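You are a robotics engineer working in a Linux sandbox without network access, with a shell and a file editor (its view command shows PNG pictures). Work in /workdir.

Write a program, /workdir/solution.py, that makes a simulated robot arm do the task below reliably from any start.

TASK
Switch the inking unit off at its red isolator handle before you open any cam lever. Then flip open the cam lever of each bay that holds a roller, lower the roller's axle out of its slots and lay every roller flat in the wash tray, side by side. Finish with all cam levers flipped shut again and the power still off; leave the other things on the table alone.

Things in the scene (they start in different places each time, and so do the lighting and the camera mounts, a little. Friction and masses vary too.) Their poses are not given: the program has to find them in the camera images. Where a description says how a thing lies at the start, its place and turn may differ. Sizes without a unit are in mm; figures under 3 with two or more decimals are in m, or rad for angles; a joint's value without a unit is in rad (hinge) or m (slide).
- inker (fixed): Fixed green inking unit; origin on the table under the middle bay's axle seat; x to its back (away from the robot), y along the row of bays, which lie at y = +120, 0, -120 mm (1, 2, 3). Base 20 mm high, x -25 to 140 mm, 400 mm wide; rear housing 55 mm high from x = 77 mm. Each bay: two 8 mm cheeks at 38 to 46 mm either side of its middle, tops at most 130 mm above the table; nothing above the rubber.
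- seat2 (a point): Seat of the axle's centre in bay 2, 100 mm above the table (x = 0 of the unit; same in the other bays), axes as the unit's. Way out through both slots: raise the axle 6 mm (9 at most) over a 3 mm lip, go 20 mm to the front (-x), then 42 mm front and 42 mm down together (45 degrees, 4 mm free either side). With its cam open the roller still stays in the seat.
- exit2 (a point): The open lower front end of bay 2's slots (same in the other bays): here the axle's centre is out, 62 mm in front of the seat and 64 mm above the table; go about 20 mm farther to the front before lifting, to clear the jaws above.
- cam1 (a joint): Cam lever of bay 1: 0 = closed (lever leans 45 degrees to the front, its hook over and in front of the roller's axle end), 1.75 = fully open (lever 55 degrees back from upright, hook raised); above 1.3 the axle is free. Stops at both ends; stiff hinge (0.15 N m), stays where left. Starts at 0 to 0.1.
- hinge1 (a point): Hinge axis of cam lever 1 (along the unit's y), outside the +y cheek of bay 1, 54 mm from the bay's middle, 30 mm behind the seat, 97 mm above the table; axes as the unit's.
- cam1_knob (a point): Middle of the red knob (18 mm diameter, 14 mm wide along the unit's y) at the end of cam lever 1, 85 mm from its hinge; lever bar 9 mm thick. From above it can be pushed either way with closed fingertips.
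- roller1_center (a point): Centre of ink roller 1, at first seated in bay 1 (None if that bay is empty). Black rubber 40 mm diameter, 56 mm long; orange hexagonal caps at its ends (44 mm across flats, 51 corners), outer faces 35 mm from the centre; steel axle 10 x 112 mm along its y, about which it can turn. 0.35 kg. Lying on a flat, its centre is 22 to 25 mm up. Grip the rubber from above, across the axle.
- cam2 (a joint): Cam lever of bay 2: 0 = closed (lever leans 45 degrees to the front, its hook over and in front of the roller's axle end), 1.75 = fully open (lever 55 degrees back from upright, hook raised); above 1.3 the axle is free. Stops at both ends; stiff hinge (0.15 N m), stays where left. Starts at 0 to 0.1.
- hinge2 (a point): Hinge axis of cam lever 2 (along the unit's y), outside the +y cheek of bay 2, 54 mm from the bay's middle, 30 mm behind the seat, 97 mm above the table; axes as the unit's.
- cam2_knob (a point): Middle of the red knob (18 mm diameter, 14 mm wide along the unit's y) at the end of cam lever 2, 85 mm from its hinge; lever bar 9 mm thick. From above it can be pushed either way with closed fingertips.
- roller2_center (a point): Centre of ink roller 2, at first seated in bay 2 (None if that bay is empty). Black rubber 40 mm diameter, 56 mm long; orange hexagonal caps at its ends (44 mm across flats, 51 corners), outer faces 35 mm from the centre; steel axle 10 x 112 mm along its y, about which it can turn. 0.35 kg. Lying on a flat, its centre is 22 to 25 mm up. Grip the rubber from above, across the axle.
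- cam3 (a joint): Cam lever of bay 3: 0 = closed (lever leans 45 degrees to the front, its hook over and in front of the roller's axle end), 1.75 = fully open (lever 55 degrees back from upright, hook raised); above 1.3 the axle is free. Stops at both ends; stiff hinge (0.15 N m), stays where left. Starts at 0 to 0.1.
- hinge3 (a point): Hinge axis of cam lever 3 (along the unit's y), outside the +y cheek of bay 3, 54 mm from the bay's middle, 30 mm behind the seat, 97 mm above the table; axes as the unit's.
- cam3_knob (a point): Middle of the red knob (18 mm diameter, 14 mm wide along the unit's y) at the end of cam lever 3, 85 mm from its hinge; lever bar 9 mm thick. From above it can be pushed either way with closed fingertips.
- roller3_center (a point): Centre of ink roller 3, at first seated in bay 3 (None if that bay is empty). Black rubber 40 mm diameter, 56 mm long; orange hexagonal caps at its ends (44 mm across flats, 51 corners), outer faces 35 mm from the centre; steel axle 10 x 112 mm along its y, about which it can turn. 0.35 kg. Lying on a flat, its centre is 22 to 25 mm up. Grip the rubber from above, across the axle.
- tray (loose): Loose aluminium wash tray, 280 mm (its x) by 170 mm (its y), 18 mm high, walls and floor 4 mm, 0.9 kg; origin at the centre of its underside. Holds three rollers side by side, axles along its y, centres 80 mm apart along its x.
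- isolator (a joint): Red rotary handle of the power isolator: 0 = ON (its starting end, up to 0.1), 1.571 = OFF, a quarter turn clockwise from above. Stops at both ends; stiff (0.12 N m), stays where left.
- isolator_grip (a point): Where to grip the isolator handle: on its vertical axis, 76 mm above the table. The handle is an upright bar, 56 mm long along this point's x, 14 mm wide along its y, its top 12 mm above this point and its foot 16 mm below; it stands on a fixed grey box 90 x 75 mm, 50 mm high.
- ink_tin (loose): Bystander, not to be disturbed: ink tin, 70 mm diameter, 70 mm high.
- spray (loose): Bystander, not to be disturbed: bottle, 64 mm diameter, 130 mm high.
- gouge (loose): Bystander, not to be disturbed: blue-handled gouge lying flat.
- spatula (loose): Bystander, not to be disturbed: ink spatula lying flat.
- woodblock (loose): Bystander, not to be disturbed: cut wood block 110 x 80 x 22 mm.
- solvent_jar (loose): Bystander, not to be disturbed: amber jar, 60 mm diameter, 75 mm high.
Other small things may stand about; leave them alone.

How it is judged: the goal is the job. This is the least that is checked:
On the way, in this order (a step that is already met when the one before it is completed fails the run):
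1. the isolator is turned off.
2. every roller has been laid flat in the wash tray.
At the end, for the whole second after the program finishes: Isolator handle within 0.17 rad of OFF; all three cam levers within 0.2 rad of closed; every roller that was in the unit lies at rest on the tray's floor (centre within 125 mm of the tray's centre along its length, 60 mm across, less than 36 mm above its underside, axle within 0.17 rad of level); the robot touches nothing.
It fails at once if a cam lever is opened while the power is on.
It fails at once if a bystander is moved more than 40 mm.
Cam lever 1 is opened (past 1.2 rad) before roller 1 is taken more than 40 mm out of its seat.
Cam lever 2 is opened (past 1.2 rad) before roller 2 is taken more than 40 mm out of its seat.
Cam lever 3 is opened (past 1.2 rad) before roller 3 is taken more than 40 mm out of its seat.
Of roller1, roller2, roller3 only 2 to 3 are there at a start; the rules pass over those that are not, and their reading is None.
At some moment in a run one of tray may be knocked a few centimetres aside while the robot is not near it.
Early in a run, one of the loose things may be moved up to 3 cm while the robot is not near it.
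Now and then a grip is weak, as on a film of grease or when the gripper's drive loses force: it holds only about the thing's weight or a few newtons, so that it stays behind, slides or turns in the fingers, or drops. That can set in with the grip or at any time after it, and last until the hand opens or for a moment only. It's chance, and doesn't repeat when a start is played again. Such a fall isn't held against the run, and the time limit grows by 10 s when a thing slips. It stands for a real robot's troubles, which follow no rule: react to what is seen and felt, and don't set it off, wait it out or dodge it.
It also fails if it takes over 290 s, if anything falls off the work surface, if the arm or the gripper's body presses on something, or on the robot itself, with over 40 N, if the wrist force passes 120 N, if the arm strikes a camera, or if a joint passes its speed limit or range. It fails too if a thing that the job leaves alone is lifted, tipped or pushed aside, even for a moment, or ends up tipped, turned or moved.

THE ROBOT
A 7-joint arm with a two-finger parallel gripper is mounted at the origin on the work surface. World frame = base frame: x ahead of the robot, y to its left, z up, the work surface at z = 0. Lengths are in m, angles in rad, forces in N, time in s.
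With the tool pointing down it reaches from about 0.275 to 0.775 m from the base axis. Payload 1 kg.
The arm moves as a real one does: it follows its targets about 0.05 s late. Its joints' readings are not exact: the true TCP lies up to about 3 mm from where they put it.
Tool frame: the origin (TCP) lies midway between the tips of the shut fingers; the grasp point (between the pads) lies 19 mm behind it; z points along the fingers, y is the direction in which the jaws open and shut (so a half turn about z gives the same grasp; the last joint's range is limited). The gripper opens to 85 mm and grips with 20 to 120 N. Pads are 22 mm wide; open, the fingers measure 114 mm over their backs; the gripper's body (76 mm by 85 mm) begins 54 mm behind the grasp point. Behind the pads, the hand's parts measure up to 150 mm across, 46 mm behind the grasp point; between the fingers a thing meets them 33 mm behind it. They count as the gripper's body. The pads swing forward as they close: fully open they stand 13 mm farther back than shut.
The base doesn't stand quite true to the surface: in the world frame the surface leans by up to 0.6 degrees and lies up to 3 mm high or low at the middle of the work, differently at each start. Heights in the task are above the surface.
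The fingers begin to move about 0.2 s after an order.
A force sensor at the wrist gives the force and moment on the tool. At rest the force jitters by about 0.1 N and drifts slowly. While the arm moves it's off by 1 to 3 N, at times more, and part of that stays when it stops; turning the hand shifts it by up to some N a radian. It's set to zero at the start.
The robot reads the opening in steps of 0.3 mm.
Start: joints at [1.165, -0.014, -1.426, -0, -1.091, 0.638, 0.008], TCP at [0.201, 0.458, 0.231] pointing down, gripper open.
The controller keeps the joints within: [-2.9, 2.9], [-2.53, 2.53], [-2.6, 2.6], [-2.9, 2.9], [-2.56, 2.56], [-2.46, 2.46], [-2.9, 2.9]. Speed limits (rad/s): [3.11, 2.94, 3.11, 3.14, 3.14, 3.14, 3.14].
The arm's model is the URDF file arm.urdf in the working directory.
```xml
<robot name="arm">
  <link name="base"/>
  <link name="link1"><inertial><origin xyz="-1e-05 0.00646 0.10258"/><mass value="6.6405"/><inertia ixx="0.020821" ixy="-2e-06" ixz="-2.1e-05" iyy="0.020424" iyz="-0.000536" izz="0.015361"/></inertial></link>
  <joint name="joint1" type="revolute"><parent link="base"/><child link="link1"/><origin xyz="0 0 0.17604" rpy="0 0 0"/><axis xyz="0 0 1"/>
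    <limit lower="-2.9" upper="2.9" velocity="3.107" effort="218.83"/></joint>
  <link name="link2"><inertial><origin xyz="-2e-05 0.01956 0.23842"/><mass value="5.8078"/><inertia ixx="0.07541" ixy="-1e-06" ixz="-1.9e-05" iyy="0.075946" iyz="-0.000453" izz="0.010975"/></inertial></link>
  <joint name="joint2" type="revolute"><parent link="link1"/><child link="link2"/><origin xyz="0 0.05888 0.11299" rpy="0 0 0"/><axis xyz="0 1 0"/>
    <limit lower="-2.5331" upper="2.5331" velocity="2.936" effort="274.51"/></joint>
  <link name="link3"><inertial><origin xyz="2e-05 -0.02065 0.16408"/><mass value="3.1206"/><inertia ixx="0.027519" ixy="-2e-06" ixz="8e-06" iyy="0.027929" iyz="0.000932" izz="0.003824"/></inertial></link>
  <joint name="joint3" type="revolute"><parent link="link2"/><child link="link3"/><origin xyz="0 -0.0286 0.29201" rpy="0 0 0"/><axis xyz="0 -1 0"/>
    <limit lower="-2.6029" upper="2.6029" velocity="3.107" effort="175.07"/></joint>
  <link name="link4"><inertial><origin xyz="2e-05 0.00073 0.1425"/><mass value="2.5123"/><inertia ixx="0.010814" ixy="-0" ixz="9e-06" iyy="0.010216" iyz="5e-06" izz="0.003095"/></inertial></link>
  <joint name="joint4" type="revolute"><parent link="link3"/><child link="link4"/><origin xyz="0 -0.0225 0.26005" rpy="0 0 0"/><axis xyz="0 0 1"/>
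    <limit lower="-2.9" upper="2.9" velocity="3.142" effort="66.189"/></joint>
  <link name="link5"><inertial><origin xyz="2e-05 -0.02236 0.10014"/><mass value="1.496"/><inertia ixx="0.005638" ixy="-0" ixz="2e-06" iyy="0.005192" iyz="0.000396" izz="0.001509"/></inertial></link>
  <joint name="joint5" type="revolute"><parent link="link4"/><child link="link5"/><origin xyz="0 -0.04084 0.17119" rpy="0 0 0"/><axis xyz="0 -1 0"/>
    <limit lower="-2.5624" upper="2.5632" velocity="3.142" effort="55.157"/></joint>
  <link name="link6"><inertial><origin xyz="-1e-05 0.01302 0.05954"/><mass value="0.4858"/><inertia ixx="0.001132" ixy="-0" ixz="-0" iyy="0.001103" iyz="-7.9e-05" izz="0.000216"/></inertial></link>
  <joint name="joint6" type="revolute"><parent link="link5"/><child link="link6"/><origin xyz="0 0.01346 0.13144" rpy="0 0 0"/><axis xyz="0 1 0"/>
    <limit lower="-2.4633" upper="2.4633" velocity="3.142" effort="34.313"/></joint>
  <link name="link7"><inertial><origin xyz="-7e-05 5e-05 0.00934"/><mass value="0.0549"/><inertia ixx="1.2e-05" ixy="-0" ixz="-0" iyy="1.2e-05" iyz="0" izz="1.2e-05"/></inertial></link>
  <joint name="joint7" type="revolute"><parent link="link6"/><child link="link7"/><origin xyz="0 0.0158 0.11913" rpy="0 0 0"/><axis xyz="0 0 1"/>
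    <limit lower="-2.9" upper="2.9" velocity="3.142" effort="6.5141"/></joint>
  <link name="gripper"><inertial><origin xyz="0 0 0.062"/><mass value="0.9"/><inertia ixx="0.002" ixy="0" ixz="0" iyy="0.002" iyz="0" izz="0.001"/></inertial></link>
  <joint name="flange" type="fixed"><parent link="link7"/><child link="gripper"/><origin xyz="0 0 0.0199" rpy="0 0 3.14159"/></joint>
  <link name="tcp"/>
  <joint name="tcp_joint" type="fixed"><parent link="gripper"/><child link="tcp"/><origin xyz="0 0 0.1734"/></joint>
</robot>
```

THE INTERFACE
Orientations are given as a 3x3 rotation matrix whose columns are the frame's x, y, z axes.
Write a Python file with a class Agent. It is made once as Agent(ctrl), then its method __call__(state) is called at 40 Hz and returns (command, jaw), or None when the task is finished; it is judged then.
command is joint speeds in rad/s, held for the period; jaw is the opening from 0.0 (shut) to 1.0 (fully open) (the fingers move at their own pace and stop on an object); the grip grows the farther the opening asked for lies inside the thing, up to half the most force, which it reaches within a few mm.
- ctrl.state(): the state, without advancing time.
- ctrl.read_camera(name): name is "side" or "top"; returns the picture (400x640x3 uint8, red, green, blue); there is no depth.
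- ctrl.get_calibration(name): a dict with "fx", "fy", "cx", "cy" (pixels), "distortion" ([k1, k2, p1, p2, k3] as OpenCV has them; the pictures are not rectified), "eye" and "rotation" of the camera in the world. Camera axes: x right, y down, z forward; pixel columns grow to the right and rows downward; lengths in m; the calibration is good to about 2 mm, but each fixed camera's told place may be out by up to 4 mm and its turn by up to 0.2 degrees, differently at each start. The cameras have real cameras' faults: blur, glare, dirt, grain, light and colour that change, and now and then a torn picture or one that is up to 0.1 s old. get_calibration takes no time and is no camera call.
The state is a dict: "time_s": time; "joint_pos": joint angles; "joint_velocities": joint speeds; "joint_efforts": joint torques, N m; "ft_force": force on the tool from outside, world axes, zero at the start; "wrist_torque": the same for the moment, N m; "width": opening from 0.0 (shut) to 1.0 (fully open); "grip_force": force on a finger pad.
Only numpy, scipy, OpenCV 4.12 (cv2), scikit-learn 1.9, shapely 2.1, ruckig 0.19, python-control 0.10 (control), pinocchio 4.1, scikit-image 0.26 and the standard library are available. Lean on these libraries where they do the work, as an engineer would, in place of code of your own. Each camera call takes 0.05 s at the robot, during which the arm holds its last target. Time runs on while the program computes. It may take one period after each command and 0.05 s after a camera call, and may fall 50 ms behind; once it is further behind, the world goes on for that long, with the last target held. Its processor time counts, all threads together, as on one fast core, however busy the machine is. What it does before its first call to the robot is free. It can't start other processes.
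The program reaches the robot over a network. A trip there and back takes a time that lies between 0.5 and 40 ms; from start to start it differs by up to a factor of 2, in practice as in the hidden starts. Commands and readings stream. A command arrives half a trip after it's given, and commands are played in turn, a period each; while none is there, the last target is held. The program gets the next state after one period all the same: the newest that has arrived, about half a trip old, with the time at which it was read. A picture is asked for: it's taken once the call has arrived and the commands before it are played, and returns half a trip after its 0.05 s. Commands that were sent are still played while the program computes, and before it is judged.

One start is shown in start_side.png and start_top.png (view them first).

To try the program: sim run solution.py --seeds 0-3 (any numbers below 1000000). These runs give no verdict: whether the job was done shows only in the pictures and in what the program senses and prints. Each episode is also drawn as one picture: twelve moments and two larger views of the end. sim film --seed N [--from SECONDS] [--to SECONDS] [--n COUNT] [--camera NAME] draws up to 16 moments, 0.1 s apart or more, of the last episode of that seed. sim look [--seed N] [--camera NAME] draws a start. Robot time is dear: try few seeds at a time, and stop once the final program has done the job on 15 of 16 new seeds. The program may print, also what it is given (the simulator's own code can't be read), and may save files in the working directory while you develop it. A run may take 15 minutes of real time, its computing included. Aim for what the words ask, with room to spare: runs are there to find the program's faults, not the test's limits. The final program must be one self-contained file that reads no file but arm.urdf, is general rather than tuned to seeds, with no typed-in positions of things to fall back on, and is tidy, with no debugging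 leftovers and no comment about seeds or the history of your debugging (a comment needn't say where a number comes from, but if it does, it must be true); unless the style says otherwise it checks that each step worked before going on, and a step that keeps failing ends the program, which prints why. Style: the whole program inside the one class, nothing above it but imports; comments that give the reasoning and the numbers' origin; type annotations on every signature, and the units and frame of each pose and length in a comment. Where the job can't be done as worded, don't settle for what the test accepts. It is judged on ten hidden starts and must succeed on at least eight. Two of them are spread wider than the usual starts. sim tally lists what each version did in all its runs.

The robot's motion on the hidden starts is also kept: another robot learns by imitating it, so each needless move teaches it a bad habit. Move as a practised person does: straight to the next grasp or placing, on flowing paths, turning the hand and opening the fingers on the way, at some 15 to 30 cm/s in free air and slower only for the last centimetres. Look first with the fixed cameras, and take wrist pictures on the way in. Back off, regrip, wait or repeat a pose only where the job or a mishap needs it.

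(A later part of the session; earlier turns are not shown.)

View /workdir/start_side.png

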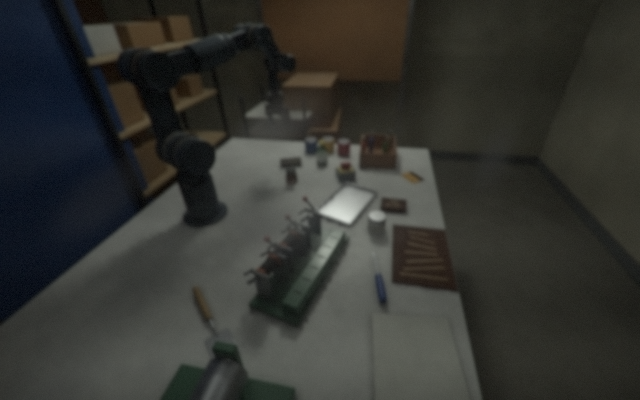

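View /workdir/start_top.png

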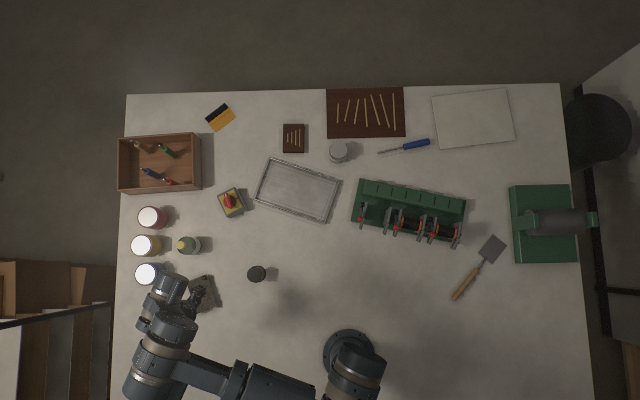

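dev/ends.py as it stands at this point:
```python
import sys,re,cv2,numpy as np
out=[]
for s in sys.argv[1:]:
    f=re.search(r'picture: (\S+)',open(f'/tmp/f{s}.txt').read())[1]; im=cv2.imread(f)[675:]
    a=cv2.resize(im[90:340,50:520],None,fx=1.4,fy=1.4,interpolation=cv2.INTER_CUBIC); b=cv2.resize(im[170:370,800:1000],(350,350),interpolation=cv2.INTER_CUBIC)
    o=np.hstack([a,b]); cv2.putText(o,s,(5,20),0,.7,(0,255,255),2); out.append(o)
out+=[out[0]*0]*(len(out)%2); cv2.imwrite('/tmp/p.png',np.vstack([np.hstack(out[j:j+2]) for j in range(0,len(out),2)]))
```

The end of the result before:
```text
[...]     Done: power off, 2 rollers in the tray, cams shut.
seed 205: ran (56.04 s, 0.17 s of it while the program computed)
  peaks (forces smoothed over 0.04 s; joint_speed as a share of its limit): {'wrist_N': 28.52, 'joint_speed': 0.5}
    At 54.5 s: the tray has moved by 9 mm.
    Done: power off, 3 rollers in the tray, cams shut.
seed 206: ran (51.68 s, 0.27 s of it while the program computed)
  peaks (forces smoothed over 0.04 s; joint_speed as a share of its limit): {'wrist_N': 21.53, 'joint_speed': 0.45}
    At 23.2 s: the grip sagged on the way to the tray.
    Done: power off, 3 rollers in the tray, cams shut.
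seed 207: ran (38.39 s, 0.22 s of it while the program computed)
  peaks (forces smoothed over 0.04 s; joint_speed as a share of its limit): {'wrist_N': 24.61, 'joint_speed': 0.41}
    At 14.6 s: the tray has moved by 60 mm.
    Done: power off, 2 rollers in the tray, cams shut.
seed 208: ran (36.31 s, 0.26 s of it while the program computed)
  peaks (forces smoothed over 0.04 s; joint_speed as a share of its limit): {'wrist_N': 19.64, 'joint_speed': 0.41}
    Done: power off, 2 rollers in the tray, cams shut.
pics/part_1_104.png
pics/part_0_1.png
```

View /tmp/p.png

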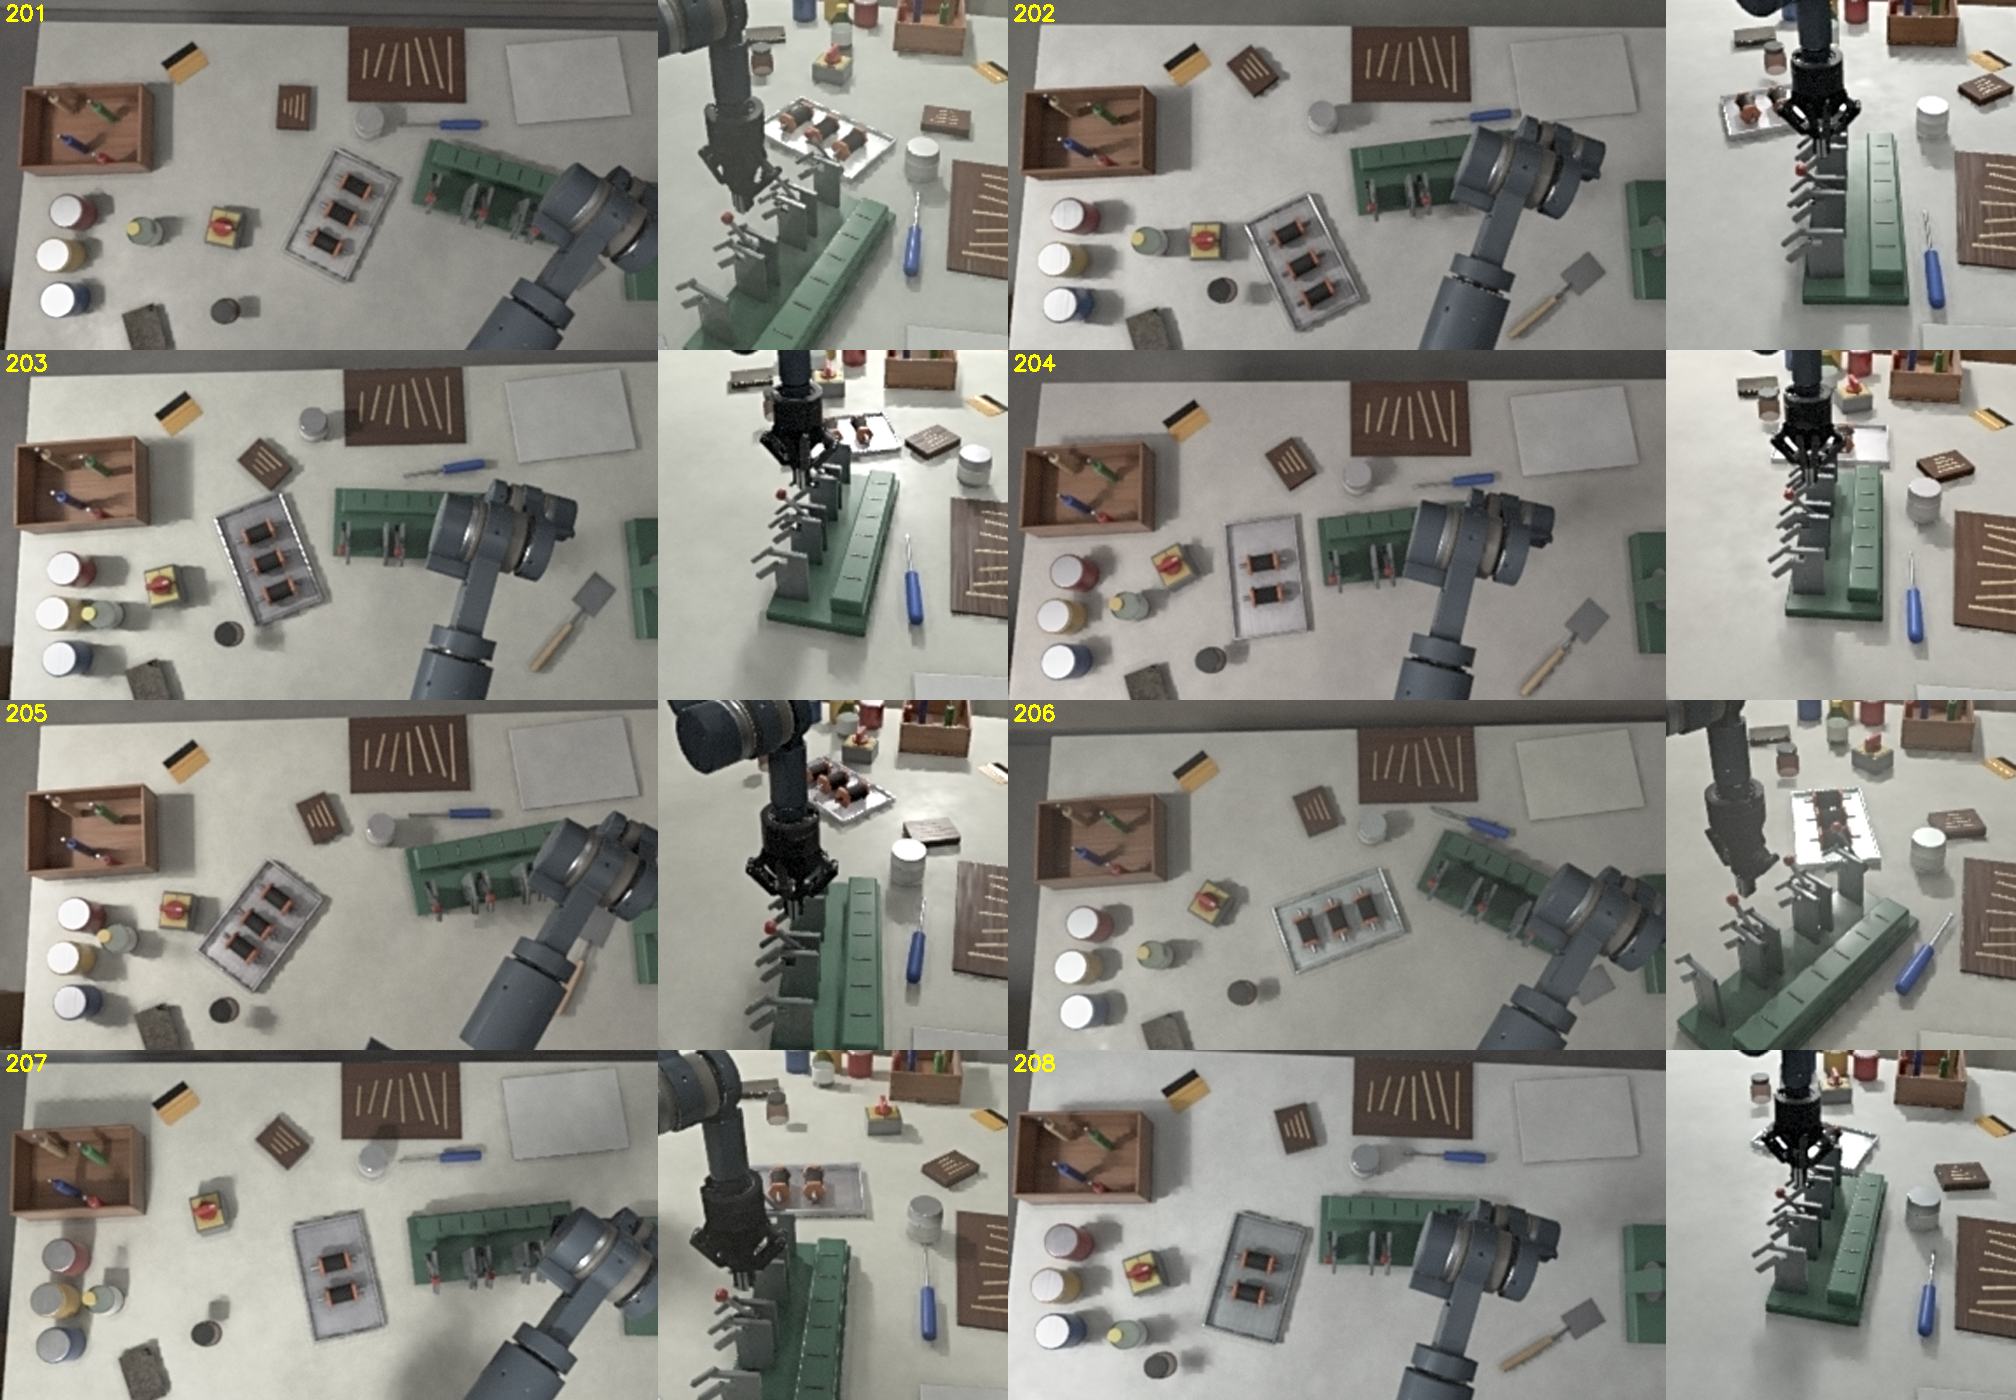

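```bash
cd /workdir; for s in 209 210 211 212; do sim run solution.py --seeds $s > /tmp/f$s.txt & done; wait;  for s in 213 214 215 216; do sim run solution.py --seeds $s > /tmp/f$s.txt & done; wait; cat /tmp/f209.txt /tmp/f21[0-6].txt | grep -v -E "printed|^1 run|drawn"; python dev/ends.py 209 21{0..6}
```

View /tmp/p.png

View /workdir/pics/part_1_104.png

```text
seed 209: ran (49.72 s, 0.29 s of it while the program computed)
  peaks (forces smoothed over 0.04 s; joint_speed as a share of its limit): {'wrist_N': 18.1, 'joint_speed': 0.41}
    At 15.8 s: the tray has moved by 17 mm.
    Done: power off, 3 rollers in the tray, cams shut.
seed 210: ran (37.72 s, 0.2 s of it while the program computed)
  peaks (forces smoothed over 0.04 s; joint_speed as a share of its limit): {'wrist_N': 20.94, 'joint_speed': 0.41}
    At 23.0 s: the tray has moved by 21 mm.
    Done: power off, 2 rollers in the tray, cams shut.
seed 211: ran (38.21 s, 0.22 s of it while the program computed)
  peaks (forces smoothed over 0.04 s; joint_speed as a share of its limit): {'wrist_N': 30.76, 'joint_speed': 0.58}
    At 19.9 s: the grip sagged on the way to the tray.
    At 23.1 s: the tray has moved by 31 mm.
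    Done: power off, 2 rollers in the tray, cams shut.
seed 212: ran (52.84 s, 0.26 s of it while the program computed)
  peaks (forces smoothed over 0.04 s; joint_speed as a share of its limit): {'wrist_N': 21.47, 'joint_speed': 0.47}
    At 16.7 s: the tray has moved by 17 mm.
    Done: power off, 3 rollers in the tray, cams shut.
seed 213: ran (40.64 s, 0.17 s of it while the program computed)
  peaks (forces smoothed over 0.04 s; joint_speed as a share of its limit): {'wrist_N': 30.78, 'joint_speed': 0.41}
    At 14.6 s: the tray has moved by 18 mm.
    Done: power off, 2 rollers in the tray, cams shut.
seed 214: ran (37.35 s, 0.3 s of it while the program computed)
  peaks (forces smoothed over 0.04 s; joint_speed as a share of its limit): {'wrist_N': 17.4, 'joint_speed': 0.45}
    At 25.0 s: the tray has moved by 28 mm.
    Done: power off, 2 rollers in the tray, cams shut.
seed 215: ran (38.78 s, 0.3 s of it while the program computed)
  peaks (forces smoothed over 0.04 s; joint_speed as a share of its limit): {'wrist_N': 24.02, 'joint_speed': 0.6}
    Done: power off, 2 rollers in the tray, cams shut.
seed 216: ran (51.42 s, 0.27 s of it while the program computed)
  peaks (forces smoothed over 0.04 s; joint_speed as a share of its limit): {'wrist_N': 24.95, 'joint_speed': 0.41}
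    At 34.4 s: the tray has moved by 13 mm.
    Done: power off, 3 rollers in the tray, cams shut.
```

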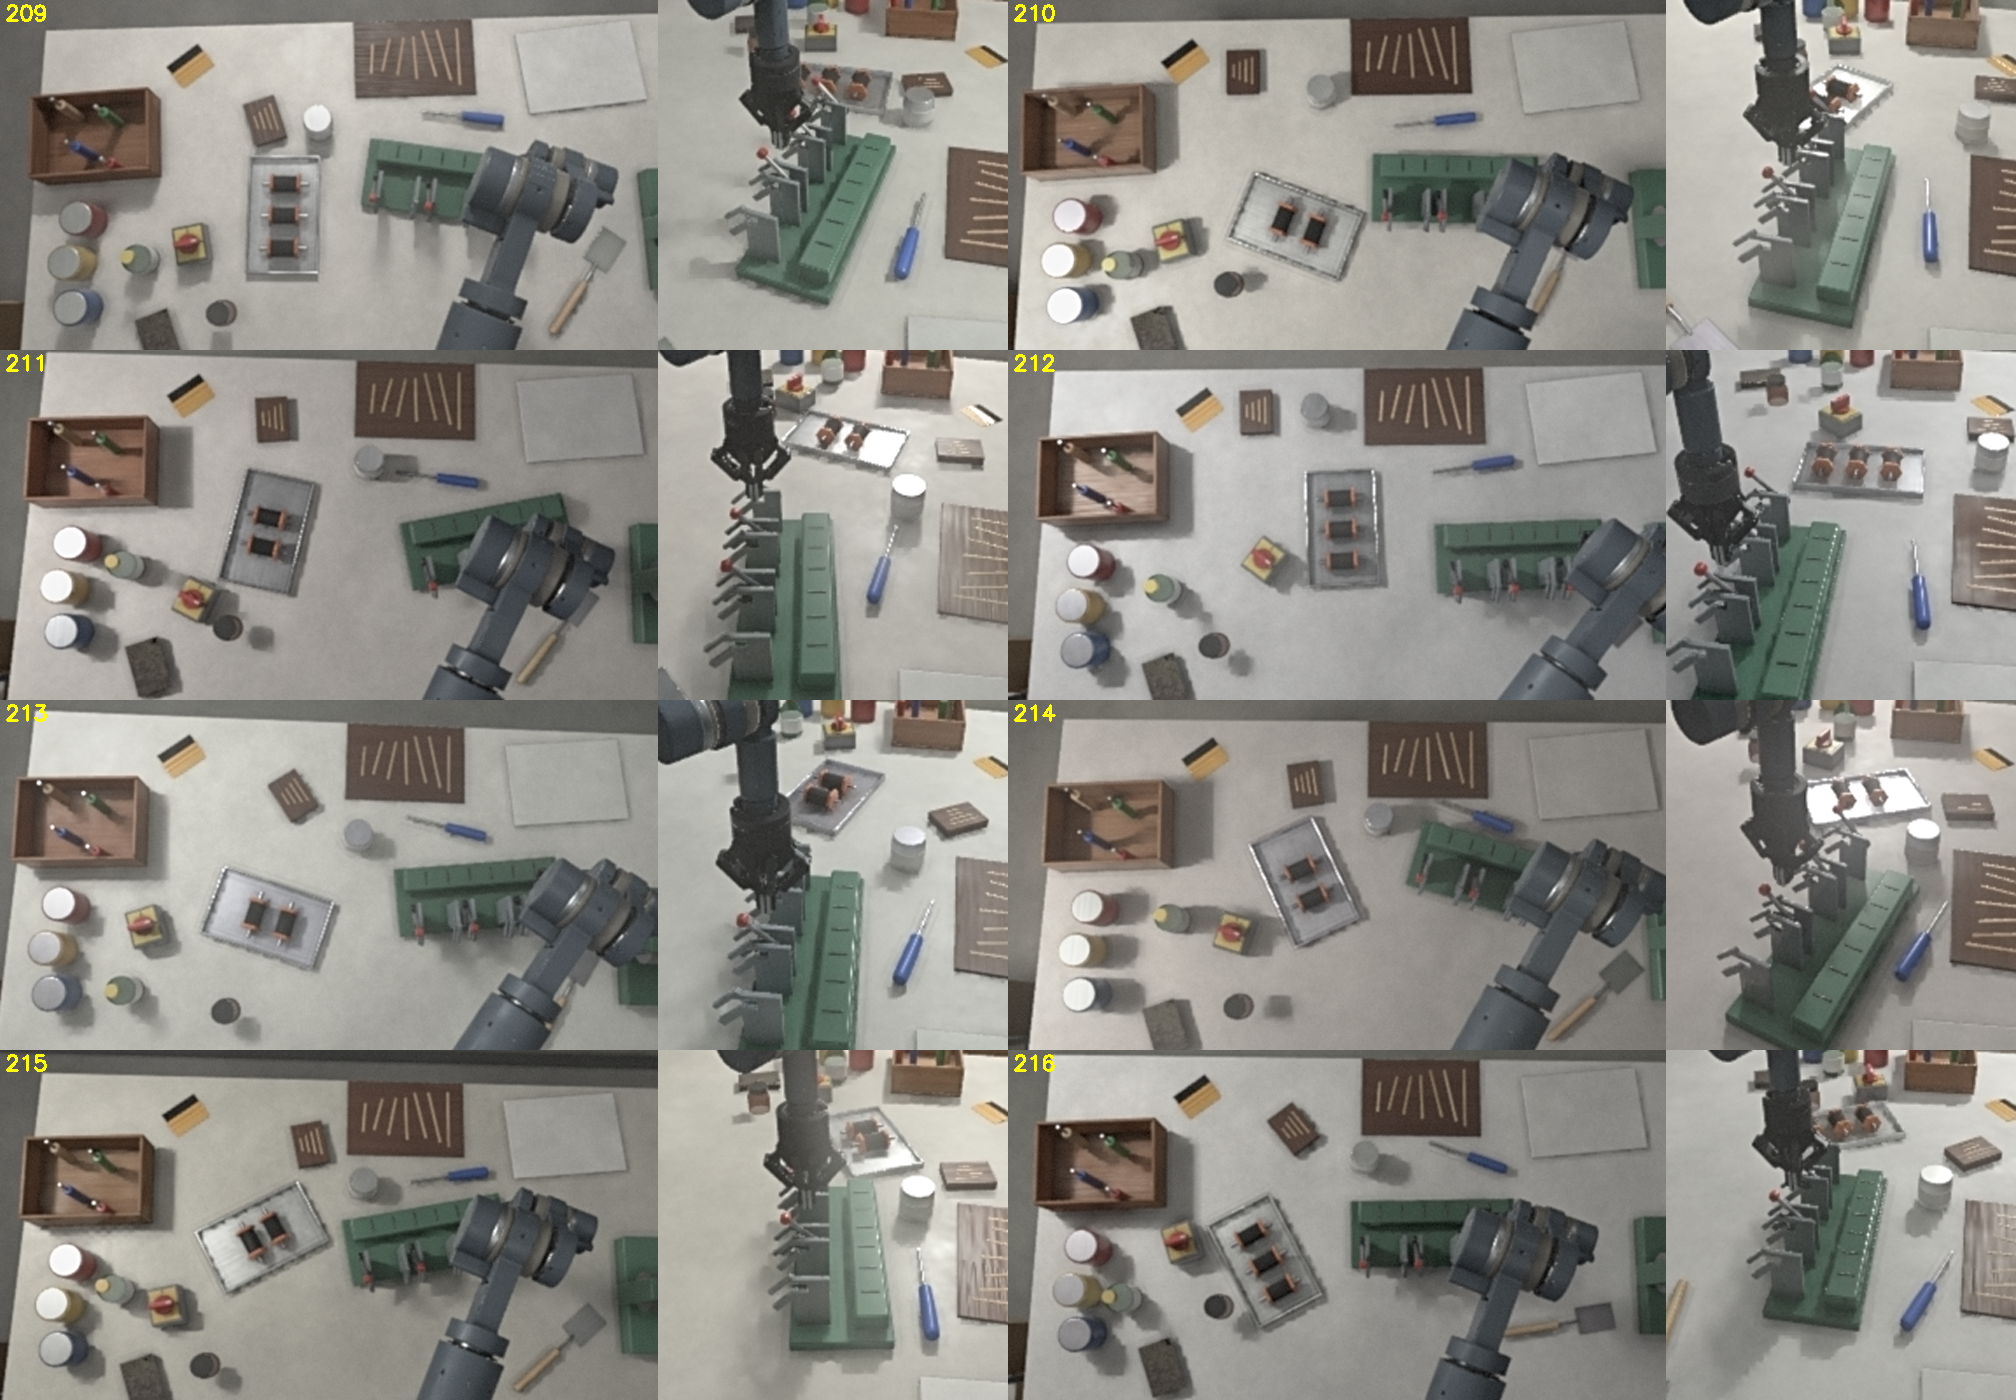

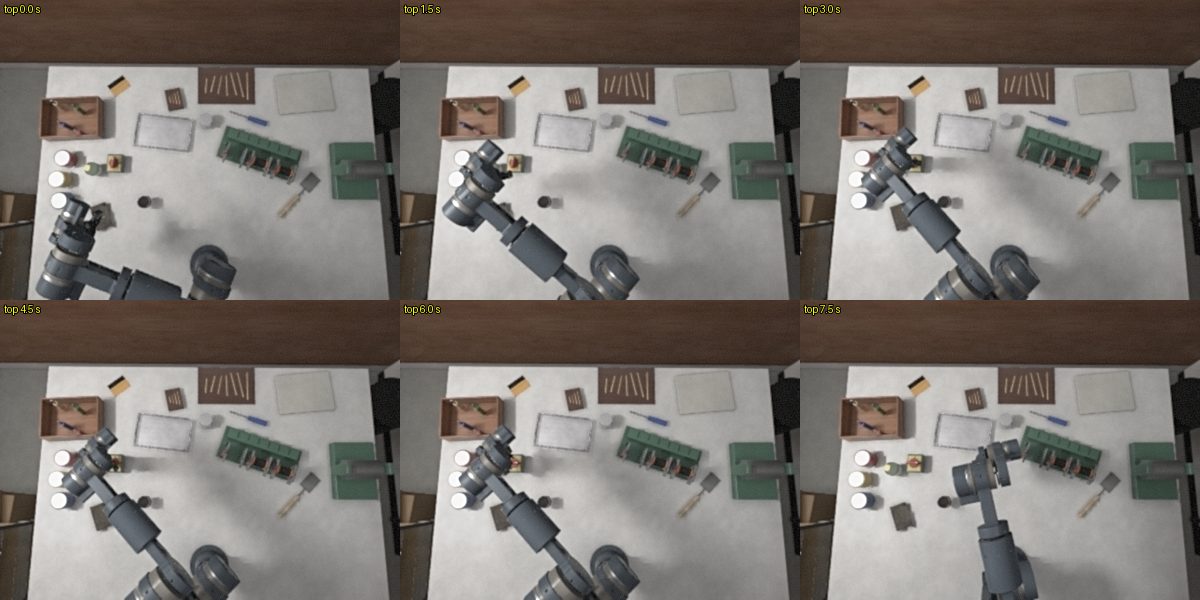

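```bash
cd /workdir; for s in 20{1..9} 21{0..6}; do sim film --seed $s --camera top --n 2 > /tmp/g$s.txt; done; python - <<'E'
import re,cv2,numpy as np
out=[]
for s in range(201,217):
    im=cv2.imread(re.search(r'picture: (\S+)',open(f'/tmp/g{s}.txt').read())[1]).astype(float)
    if s==201: print(im.shape)
    h=im.shape[0]; w=h*4//3; a,b=im[:,:w].mean(2),im[:,w:2*w].mean(2)
    d=(128+250*(np.log(b+5)-np.log(a+5))).clip(0,255).astype('u1'); d=cv2.resize(d,(640,480))[90:400,60:540].copy(); cv2.putText(d,str(s),(5,20),0,.6,0,2); out.append(d)
cv2.imwrite('/tmp/p.png',np.vstack([np.hstack(out[j:j+4]) for j in range(0,16,4)]))
E
sim tally | tail -15; cmp solution.py dev/core.py; wc -l solution.py; grep -n -i -E "dbg|seed|debug" solution.py
```

View /tmp/p.png

```text
(450, 1200, 3)
version 1, dev/probe.py: 20 runs, on seeds 0-19; peak wrist force 0 N, highest fall 0 mm, largest shift of a thing to be left alone 0 mm
version 2, dev/exp.py: 1 runs, on seeds 1; peak wrist force 122 N, highest fall 0 mm, largest shift of a thing to be left alone 0 mm
version 3, dev/exp.py: 1 runs, on seeds 1; peak wrist force 41 N, highest fall 0 mm, largest shift of a thing to be left alone 0 mm
version 4, dev/exp.py: 1 runs, on seeds 1; peak wrist force 36 N, highest fall 0 mm, largest shift of a thing to be left alone 0 mm
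version 5, dev/exp.py: 3 runs, on seeds 2-4; peak wrist force 37 N, highest fall 0 mm, largest shift of a thing to be left alone 0 mm
version 6, dev/inj2.py: 1 runs, on seeds 6; peak wrist force 75 N, highest fall 63 mm, largest shift of a thing to be left alone 0 mm
version 7, dev/inj1.py: 1 runs, on seeds 5; peak wrist force 71 N, highest fall 63 mm, largest shift of a thing to be left alone 3 mm
version 8, dev/inj1.py: 1 runs, on seeds 5; peak wrist force 28 N, highest fall 72 mm, largest shift of a thing to be left alone 0 mm
version 9, dev/inj2.py: 1 runs, on seeds 7; peak wrist force 79 N, highest fall 60 mm, largest shift of a thing to be left alone 0 mm
version 10, dev/exp.py: 6 runs, on seeds 0,10-12,16,19; peak wrist force 29 N, highest fall 0 mm, largest shift of a thing to be left alone 0 mm
version 11, solution.py: 4 runs, on seeds 101-104; peak wrist force 30 N, highest fall 0 mm, largest shift of a thing to be left alone 0 mm
version 12, solution.py as it stands: 16 runs, on seeds 201-216; peak wrist force 31 N, highest fall 0 mm, largest shift of a thing to be left alone 0 mm
1059 solution.py
```

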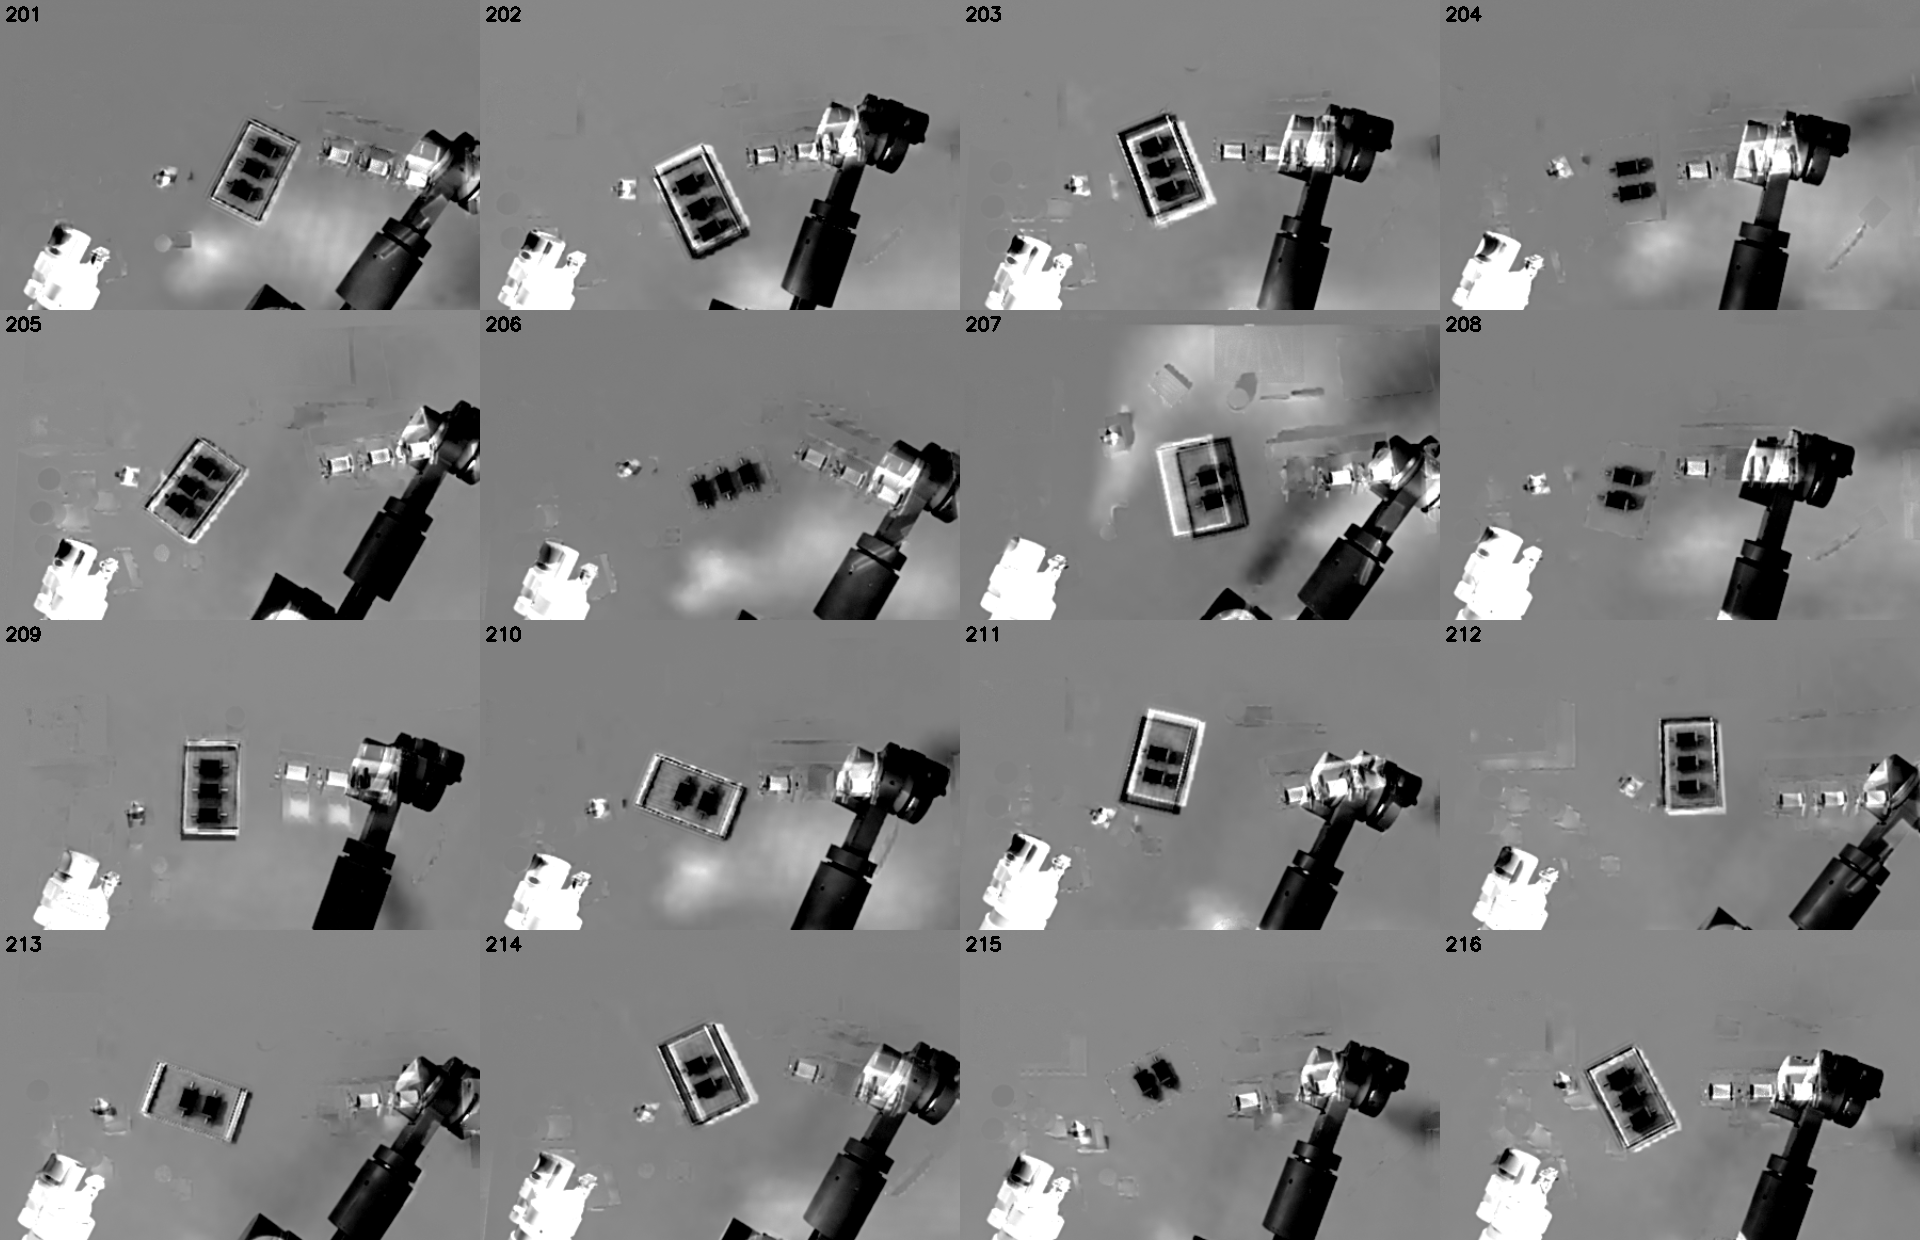

